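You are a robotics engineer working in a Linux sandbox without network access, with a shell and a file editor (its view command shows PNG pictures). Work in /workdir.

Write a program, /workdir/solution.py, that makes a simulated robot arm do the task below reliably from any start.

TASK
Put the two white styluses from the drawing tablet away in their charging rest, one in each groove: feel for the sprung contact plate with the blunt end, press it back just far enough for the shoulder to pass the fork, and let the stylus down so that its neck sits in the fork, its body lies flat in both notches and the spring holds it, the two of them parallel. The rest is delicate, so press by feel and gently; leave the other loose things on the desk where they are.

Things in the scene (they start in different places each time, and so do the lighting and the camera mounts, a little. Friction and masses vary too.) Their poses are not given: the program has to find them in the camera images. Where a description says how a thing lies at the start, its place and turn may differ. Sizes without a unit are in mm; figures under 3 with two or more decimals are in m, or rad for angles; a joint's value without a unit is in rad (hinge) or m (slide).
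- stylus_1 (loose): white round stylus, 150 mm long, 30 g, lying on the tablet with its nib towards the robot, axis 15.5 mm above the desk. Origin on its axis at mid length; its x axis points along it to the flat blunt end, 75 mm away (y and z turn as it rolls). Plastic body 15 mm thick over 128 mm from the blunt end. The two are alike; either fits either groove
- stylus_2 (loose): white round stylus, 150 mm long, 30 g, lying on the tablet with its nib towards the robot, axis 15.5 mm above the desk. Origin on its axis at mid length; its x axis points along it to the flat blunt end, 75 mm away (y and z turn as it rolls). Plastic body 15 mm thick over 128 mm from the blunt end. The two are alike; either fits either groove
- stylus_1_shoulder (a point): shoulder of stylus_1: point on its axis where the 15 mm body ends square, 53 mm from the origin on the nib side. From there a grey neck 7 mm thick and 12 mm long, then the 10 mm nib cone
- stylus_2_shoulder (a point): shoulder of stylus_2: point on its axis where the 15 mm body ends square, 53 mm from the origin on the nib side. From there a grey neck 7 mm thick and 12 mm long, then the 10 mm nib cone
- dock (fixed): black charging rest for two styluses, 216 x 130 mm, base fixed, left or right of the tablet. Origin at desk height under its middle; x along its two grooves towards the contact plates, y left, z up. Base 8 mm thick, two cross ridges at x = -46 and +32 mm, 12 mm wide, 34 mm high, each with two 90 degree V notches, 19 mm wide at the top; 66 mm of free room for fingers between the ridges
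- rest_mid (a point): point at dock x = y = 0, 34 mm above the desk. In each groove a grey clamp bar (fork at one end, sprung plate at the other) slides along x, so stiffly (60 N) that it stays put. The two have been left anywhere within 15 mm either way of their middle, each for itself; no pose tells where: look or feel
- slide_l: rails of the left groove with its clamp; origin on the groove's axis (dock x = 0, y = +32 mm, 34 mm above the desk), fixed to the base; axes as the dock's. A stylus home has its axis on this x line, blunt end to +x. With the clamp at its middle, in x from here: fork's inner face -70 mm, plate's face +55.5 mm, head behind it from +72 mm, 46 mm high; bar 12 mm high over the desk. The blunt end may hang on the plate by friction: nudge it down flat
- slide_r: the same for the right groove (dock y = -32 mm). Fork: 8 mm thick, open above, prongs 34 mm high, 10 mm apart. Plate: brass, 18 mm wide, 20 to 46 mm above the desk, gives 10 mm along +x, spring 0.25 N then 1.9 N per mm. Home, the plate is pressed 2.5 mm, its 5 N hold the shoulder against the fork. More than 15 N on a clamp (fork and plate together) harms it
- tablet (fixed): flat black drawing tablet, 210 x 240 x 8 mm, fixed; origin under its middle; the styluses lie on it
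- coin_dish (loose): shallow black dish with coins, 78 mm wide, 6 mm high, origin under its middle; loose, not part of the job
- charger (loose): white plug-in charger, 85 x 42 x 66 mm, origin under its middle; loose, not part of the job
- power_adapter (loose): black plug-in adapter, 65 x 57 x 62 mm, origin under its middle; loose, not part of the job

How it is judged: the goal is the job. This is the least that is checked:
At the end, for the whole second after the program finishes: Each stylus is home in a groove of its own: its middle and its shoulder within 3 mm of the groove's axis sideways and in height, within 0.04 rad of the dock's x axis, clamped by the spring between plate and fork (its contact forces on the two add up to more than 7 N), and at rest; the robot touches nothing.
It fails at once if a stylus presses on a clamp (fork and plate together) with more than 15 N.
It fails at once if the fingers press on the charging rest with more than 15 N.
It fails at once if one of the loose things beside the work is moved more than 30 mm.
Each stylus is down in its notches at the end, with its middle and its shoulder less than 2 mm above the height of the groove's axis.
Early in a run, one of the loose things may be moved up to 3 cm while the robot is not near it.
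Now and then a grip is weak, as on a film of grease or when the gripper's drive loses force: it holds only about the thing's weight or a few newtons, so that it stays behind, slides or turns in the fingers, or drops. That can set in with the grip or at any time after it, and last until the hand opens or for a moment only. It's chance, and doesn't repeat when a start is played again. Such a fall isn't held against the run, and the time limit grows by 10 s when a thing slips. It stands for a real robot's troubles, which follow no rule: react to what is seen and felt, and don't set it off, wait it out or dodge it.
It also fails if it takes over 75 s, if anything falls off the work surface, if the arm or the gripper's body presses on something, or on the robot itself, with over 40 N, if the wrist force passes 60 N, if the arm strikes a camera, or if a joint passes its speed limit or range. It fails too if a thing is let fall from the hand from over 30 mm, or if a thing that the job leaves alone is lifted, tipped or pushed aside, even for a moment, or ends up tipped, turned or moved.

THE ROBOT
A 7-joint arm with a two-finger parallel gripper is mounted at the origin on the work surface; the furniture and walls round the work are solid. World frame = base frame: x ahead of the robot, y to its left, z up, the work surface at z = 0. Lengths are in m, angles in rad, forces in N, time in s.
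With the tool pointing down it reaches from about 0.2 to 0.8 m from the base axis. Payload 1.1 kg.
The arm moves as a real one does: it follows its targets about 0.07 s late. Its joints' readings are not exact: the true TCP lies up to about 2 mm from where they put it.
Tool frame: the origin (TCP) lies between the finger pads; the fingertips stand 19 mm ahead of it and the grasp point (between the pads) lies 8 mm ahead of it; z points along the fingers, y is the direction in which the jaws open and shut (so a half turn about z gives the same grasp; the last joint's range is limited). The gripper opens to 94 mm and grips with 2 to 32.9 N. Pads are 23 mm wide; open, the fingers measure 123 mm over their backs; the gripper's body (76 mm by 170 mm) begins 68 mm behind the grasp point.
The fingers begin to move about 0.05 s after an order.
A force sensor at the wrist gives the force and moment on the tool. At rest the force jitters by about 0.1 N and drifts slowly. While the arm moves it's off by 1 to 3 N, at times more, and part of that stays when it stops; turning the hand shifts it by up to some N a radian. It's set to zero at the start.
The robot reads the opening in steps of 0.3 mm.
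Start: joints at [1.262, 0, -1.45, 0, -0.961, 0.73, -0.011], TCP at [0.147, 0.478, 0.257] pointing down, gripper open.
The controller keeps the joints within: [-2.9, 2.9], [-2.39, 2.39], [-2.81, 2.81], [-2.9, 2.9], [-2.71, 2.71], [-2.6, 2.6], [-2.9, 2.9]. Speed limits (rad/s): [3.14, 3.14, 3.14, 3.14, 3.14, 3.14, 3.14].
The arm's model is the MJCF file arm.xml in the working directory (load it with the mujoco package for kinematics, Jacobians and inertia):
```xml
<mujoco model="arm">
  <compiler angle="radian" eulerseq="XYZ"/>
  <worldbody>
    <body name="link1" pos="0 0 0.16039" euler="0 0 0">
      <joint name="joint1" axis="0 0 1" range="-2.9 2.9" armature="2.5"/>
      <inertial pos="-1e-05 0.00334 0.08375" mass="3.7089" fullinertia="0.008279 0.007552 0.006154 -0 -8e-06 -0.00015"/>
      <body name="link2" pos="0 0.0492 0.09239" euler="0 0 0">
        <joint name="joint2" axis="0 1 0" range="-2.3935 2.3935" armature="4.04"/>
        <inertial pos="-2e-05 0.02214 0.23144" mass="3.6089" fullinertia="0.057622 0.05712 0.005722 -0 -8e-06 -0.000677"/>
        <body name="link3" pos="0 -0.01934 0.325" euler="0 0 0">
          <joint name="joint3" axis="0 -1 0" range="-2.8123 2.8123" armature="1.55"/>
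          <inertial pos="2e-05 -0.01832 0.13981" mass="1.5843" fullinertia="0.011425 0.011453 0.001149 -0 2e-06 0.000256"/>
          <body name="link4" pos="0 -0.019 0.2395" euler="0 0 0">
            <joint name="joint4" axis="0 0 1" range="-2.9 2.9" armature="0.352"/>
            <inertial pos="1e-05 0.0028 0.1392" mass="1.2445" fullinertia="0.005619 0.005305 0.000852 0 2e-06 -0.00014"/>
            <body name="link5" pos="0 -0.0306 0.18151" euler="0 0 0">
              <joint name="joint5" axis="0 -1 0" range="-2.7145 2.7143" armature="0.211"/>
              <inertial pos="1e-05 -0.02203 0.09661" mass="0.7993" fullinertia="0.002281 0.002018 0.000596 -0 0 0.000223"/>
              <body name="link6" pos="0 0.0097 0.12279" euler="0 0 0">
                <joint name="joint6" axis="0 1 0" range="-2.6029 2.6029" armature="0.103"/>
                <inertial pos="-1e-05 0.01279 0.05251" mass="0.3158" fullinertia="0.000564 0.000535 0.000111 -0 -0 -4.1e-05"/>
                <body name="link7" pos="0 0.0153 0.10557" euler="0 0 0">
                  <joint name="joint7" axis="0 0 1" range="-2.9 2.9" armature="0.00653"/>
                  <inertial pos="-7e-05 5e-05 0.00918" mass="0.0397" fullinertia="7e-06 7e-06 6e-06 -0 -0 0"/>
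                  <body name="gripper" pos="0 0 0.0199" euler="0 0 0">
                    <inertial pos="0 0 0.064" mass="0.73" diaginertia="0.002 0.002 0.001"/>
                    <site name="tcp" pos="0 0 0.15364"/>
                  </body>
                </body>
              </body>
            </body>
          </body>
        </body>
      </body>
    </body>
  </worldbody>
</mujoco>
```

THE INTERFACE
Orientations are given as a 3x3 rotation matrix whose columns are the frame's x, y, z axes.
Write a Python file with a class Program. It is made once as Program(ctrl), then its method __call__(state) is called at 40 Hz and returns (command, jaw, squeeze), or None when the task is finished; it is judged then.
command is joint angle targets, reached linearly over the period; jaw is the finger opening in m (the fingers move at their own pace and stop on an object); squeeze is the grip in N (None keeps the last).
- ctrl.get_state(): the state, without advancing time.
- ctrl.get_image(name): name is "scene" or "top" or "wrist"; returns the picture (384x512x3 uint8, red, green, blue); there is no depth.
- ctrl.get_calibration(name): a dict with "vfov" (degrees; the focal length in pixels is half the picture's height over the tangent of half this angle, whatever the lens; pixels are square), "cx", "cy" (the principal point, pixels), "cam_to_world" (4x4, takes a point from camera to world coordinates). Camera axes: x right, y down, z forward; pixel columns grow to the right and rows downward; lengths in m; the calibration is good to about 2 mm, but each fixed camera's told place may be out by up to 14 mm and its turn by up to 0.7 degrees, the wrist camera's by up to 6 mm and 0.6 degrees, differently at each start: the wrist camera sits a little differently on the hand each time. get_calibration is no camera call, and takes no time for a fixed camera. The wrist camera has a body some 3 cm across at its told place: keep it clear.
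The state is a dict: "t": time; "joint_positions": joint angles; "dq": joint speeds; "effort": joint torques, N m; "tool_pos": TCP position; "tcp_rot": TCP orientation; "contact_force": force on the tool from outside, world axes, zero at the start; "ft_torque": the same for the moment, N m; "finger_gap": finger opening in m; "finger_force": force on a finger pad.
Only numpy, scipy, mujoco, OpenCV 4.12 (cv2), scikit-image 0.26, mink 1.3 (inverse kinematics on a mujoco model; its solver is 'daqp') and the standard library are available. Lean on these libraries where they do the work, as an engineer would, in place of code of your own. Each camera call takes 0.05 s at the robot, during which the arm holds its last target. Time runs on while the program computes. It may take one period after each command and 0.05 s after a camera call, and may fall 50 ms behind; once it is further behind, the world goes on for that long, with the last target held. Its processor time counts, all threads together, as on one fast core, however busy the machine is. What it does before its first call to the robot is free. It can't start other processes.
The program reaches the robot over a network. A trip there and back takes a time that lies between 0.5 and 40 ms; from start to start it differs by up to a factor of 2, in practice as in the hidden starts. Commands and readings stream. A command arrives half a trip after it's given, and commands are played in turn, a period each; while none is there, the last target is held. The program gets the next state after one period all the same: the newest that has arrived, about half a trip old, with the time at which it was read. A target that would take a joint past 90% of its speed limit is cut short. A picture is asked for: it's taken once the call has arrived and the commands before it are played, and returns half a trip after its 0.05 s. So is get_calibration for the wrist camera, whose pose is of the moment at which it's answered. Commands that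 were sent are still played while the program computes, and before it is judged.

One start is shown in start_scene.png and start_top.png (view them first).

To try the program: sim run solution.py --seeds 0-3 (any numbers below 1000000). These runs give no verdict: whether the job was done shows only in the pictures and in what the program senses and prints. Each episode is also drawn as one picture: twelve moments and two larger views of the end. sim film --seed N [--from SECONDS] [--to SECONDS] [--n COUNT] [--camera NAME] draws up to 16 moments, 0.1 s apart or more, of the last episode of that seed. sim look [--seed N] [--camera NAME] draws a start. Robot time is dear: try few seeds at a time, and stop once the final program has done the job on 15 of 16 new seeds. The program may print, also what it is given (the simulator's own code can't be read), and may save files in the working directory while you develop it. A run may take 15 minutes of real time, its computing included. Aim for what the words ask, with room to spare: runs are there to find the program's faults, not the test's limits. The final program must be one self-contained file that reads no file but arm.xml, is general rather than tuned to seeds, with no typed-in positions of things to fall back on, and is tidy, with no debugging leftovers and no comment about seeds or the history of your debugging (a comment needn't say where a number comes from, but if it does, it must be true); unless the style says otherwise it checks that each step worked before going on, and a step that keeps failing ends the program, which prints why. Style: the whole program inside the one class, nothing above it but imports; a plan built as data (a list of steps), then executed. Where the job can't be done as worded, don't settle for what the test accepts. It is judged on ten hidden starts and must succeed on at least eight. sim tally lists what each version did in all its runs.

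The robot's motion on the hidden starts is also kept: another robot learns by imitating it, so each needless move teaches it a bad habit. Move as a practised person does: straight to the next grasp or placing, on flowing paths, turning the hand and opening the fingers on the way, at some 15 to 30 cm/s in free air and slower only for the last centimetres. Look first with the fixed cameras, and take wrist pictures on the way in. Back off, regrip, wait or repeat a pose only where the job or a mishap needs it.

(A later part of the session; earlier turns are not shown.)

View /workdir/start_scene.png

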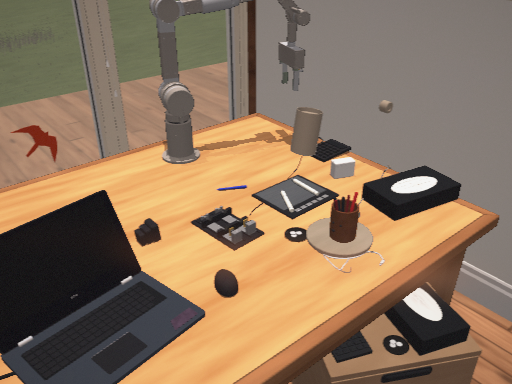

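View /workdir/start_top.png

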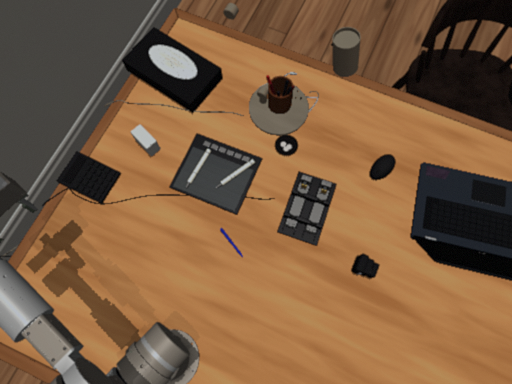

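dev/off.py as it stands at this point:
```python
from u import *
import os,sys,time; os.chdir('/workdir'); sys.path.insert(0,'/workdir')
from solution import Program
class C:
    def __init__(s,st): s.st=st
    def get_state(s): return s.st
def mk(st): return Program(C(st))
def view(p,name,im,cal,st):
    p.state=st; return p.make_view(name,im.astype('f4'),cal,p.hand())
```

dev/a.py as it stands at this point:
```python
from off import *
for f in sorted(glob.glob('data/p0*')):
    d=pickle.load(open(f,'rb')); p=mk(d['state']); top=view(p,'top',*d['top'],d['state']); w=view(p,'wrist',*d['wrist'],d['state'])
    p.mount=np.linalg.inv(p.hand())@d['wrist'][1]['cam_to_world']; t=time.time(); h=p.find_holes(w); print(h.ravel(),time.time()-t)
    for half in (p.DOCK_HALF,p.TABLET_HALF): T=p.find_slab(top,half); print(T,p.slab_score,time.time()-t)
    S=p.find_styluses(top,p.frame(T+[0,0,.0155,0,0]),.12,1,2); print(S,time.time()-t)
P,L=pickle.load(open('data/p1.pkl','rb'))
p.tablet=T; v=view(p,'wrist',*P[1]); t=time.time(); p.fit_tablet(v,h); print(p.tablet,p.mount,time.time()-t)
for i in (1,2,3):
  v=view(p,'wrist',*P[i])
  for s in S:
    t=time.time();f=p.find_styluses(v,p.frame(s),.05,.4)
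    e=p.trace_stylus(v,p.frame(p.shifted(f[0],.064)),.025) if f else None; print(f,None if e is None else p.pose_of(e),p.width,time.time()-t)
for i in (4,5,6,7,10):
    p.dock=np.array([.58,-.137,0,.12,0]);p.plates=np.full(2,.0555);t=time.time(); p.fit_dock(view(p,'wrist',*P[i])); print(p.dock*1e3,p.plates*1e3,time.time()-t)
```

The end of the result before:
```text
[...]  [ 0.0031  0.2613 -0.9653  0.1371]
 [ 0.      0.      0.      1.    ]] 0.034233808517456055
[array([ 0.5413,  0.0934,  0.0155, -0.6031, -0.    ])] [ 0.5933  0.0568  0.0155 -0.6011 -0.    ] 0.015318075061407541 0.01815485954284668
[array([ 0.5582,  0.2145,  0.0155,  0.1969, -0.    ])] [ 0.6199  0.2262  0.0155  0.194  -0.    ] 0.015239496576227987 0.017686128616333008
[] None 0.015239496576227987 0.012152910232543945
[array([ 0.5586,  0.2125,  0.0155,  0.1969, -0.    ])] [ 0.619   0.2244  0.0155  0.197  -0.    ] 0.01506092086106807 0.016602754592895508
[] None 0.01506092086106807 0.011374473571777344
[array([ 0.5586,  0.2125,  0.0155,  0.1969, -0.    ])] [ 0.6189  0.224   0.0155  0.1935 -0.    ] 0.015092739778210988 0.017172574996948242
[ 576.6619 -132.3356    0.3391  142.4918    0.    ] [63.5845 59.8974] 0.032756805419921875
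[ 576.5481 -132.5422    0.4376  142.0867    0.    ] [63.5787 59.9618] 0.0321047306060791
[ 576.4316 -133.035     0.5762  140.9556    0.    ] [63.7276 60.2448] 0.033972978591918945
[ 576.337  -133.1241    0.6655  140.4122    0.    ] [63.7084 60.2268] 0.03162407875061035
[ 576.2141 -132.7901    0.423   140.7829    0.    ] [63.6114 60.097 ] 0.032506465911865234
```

```bash
cd /workdir; python dev/mk.py; sim run dev/run.py --seeds 0
cat > dev/v.py <<'E'
from off import *
fs=sorted(glob.glob('data/r_*.pkl'),key=os.path.getmtime); f=fs[-1] if len(sys.argv)<2 or sys.argv[1]=='-' else f'data/r_{sys.argv[1]}.pkl'
D=pickle.load(open(f,'rb')); L=D['log']; p=mk(L[0]['st'])
t0,t1=(float(a) for a in sys.argv[2:4]) if len(sys.argv)>3 else (None,None)
I=[]
for q in D['pics']:
    im=q['im'][...,::-1].copy(); cv2.putText(im,f"{q['st']['t']:.1f} {q['step']}",(5,375),0,.6,(0,0,255),2); I.append(im)
I+=[I[0]*0]*(-len(I)%4); cv2.imwrite('m2.png',np.vstack([np.hstack(I[i:i+4]) for i in range(0,len(I),4)]))
if t0 is None:
    a=[l['st']['t'] for l in L if l['step'] and l['step'][0] in('press','seat','release') and l['step'][1]==0]; t0,t1=(a[0],a[-1]) if a else (0,99)
L=[l for l in L if t0<=l['st']['t']<=t1]; t=[l['st']['t'] for l in L]; E=[];C=[];F=[];M=[]; held=np.eye(4)
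for l in L:
    p.state=l['st']; Di=np.linalg.inv(p.frame(l['dock'])); held=held if l['held'] is None else l['held']
    E.append(p.pose_of(Di@p.hand()@held)); C.append(p.pose_of(Di@p.frame(l['pose'])@held)); F.append(Di[:3,:3]@(l['st']['contact_force']-l['tare'])); M.append(Di[:3,:3]@l['st']['ft_torque'])
E=np.array(E)*1e3;C=np.array(C)*1e3
plot(t,[('x meas,cmd,felt',np.c_[E[:,0],C[:,0],np.nan_to_num([l['felt']*1e3 for l in L],nan=E[0,0])]),('y',np.c_[E[:,1],C[:,1]]),('z',np.c_[E[:,2],C[:,2]].clip(0,42)),('yaw,pitch',np.c_[E[:,3:],C[:,3:]]),('F',F),('M',M),('gap, fforce',[(l['st']['finger_gap']*1e3,l['st']['finger_force']) for l in L])],'m.png',H=230)
E
cd dev; python v.py
```

View /workdir/m.png

View /workdir/m2.png

```text
seed 0: ran (11.38 s, 0.23 s of it while the program computed)
  peaks (forces smoothed over 0.04 s; joint_speed as a share of its limit): {'wrist_N': 5.44, 'joint_speed': 0.37}
  printed:
    2.91 survey None mount [ 74.89  -6.62 137.19] tab [ 553.29  143.8     0.81 -187.95    0.  ] dock [ 575.11 -133.98    0.81  127.34    0.  ]
    2.91 sight 0 [ 541.61   91.61   16.31 -598.72    0.  ]
    4.38 grasp 0 held [ 60.23  -1.2  -13.7   -4.39   0.  ] gap 14.2
    6.13 carry 0 dock [ 576.37 -134.25    1.01  142.23    0.  ] pl [63.59 60.05] held [ 65.81  -1.34 -13.7  -40.68   0.  ]
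    10.08 press 0 end [ 65.34 -31.88  35.45   0.01  73.32] felt-seen 2.62 F [-5.16  0.56  0.51]
    stopping, press failed: the plate was not felt
    id 217880.861
seed 0 drawn, picture: /workdir/pics/film_4_0.png
1 run
```

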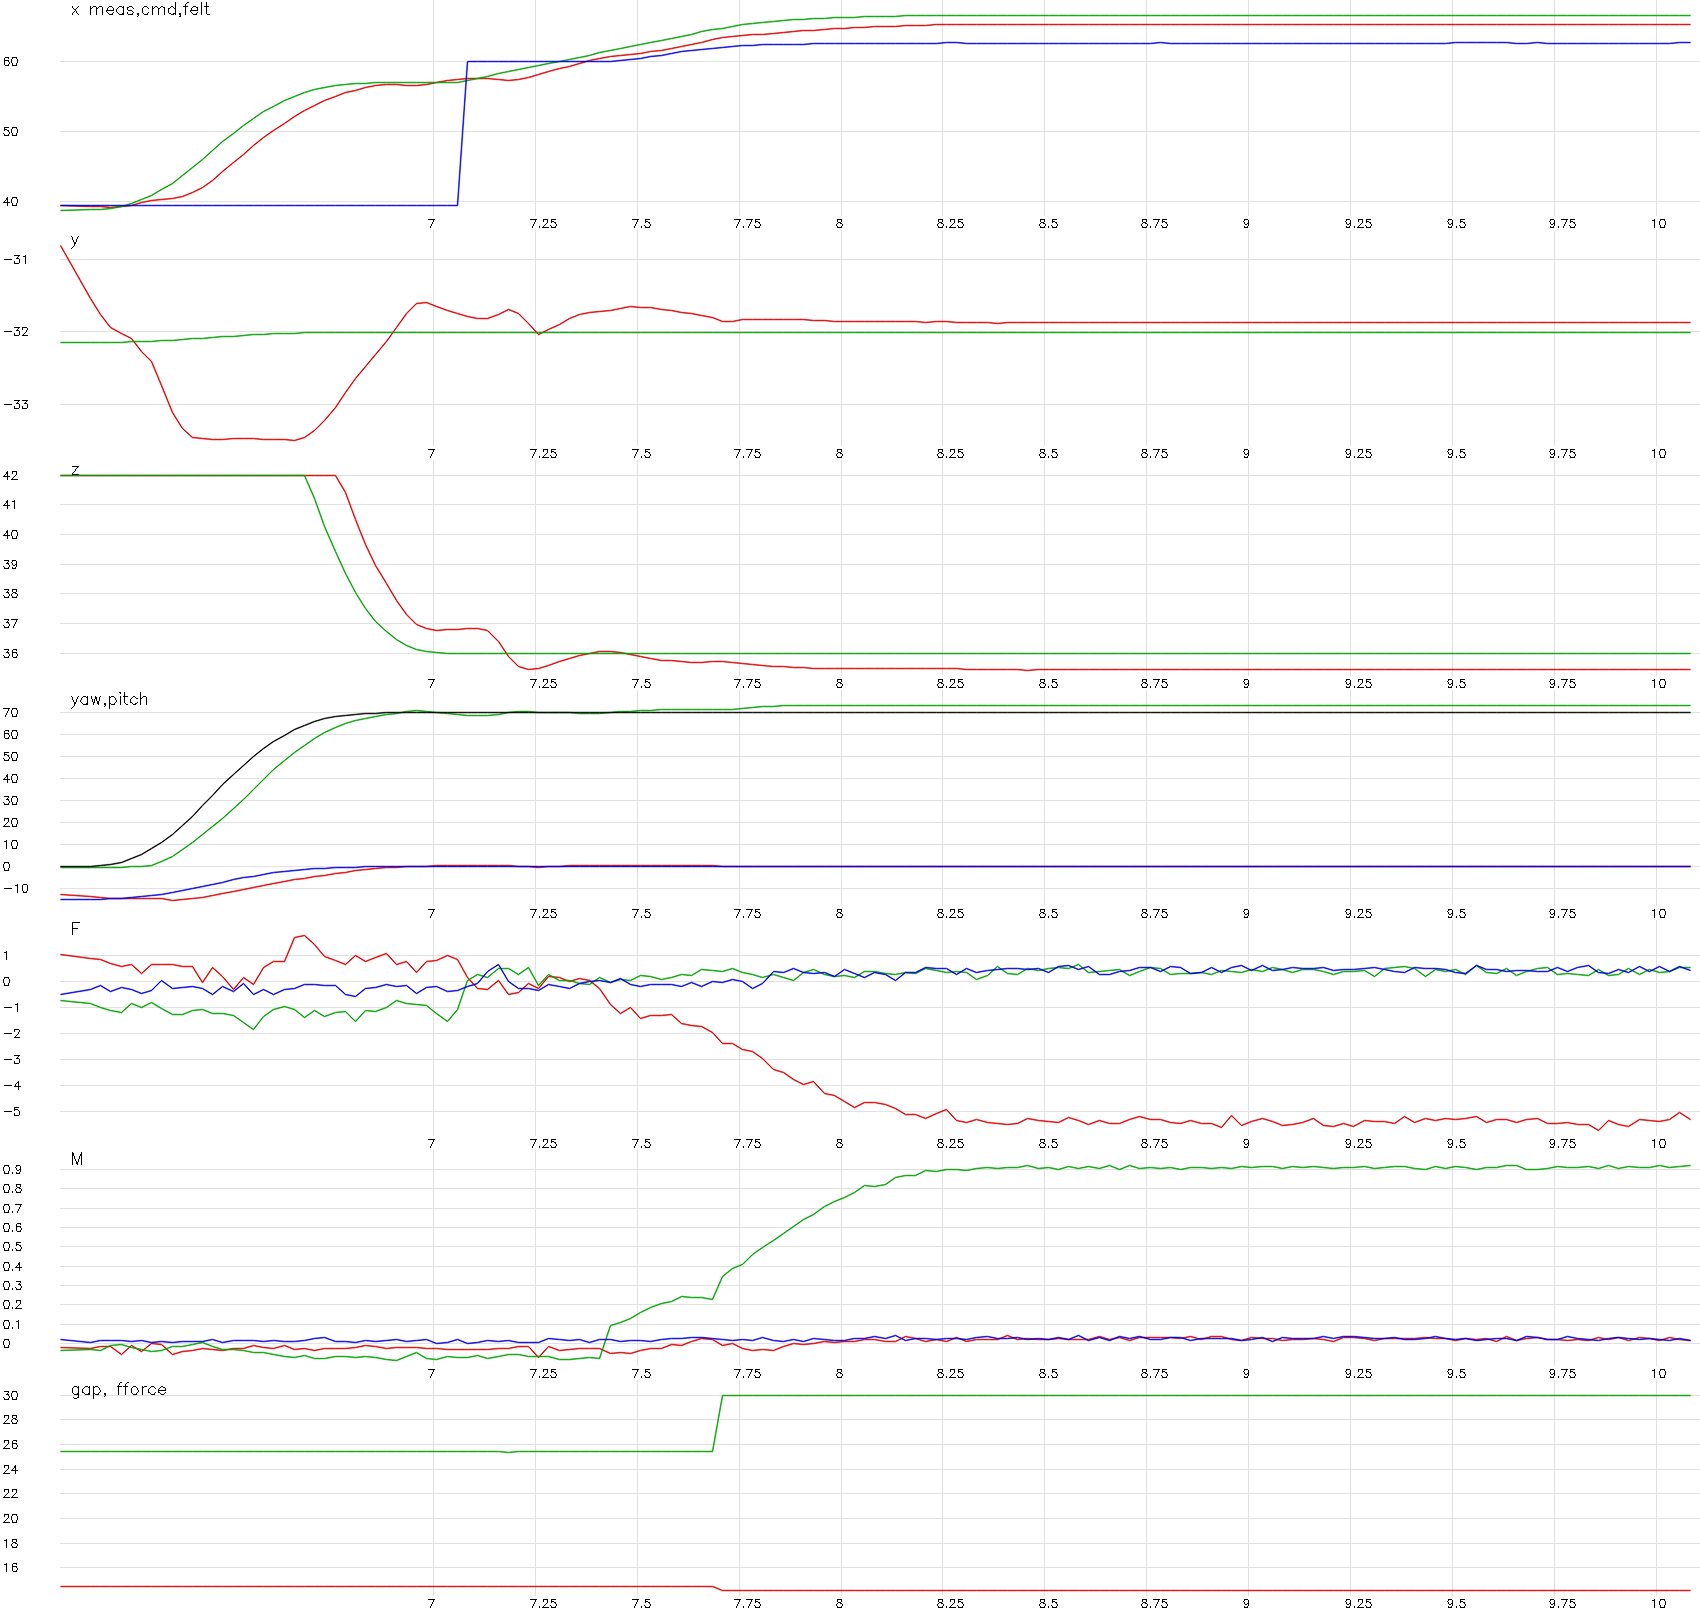

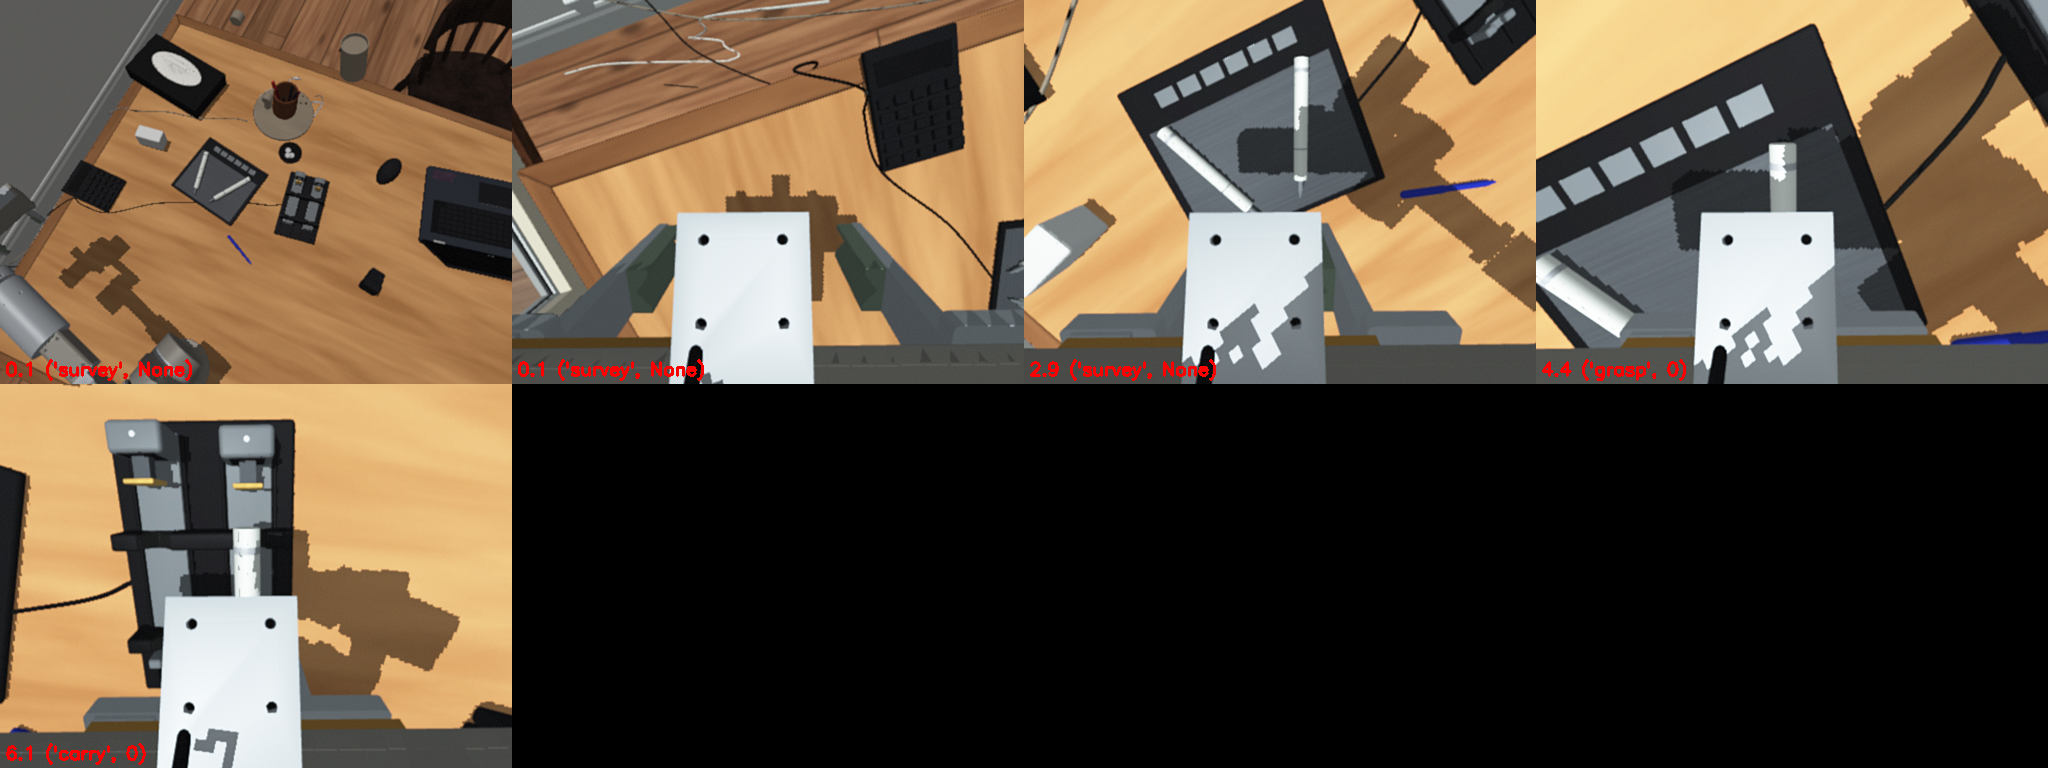

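```bash
cd /workdir/dev; python v.py - 2.9 8.5; cat > a.py <<'E'
from off import *
D=pickle.load(open('data/r_217880.861.pkl','rb')); P=D['pics']
Z=lambda i,u,v:cv2.resize(P[i]['im'][v:v+110,u:u+70,::-1],None,fx=8,fy=8,interpolation=cv2.INTER_NEAREST)
cv2.imwrite('m2.png',np.hstack([Z(2,240,45),Z(3,212,110),Z(4,212,110)]))
print([round(l['cpu']*1e3) for l in D['log'] if l['cpu']>.01], np.median([l['cpu'] for l in D['log']]))
print([(round(l['st']['t'],2),round(l['st']['finger_force'],1),round(l['st']['finger_gap']*1e3,1)) for l in D['log'] if 4.1<l['st']['t']<5.2])
E
python a.py
```

View /workdir/m.png

View /workdir/m2.png

```text
[439, 85, 20, 45] 0.001711815000000172
[(4.11, 0.0, 40.1), (4.13, 0.0, 40.1), (4.16, 0.0, 40.1), (4.18, 0.0, 38.4), (4.21, 0.0, 35.5), (4.23, 0.0, 31.7), (4.26, 0.0, 27.5), (4.28, 0.0, 22.6), (4.31, 0.0, 17.8), (4.33, 30.1, 14.5), (4.41, 30.0, 14.2), (4.43, 30.0, 14.2), (4.46, 30.0, 14.2), (4.48, 30.0, 14.2), (4.51, 30.0, 14.2), (4.53, 26.9, 14.2), (4.56, 25.9, 14.5), (4.58, 25.6, 14.5), (4.61, 25.4, 14.5), (4.63, 25.4, 14.5), (4.66, 25.4, 14.5), (4.68, 25.4, 14.5), (4.71, 25.4, 14.5), (4.73, 25.4, 14.5), (4.76, 25.4, 14.5), (4.78, 25.4, 14.5), (4.81, 25.4, 14.5), (4.83, 25.4, 14.5), (4.86, 25.4, 14.5), (4.88, 25.4, 14.5), (4.91, 25.4, 14.5), (4.93, 25.4, 14.5), (4.96, 25.4, 14.5), (4.98, 25.4, 14.5), (5.01, 25.4, 14.5), (5.03, 25.4, 14.5), (5.06, 25.4, 14.5), (5.08, 25.4, 14.5), (5.11, 25.4, 14.5), (5.13, 25.4, 14.5), (5.16, 25.4, 14.5), (5.18, 25.4, 14.5)]
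```

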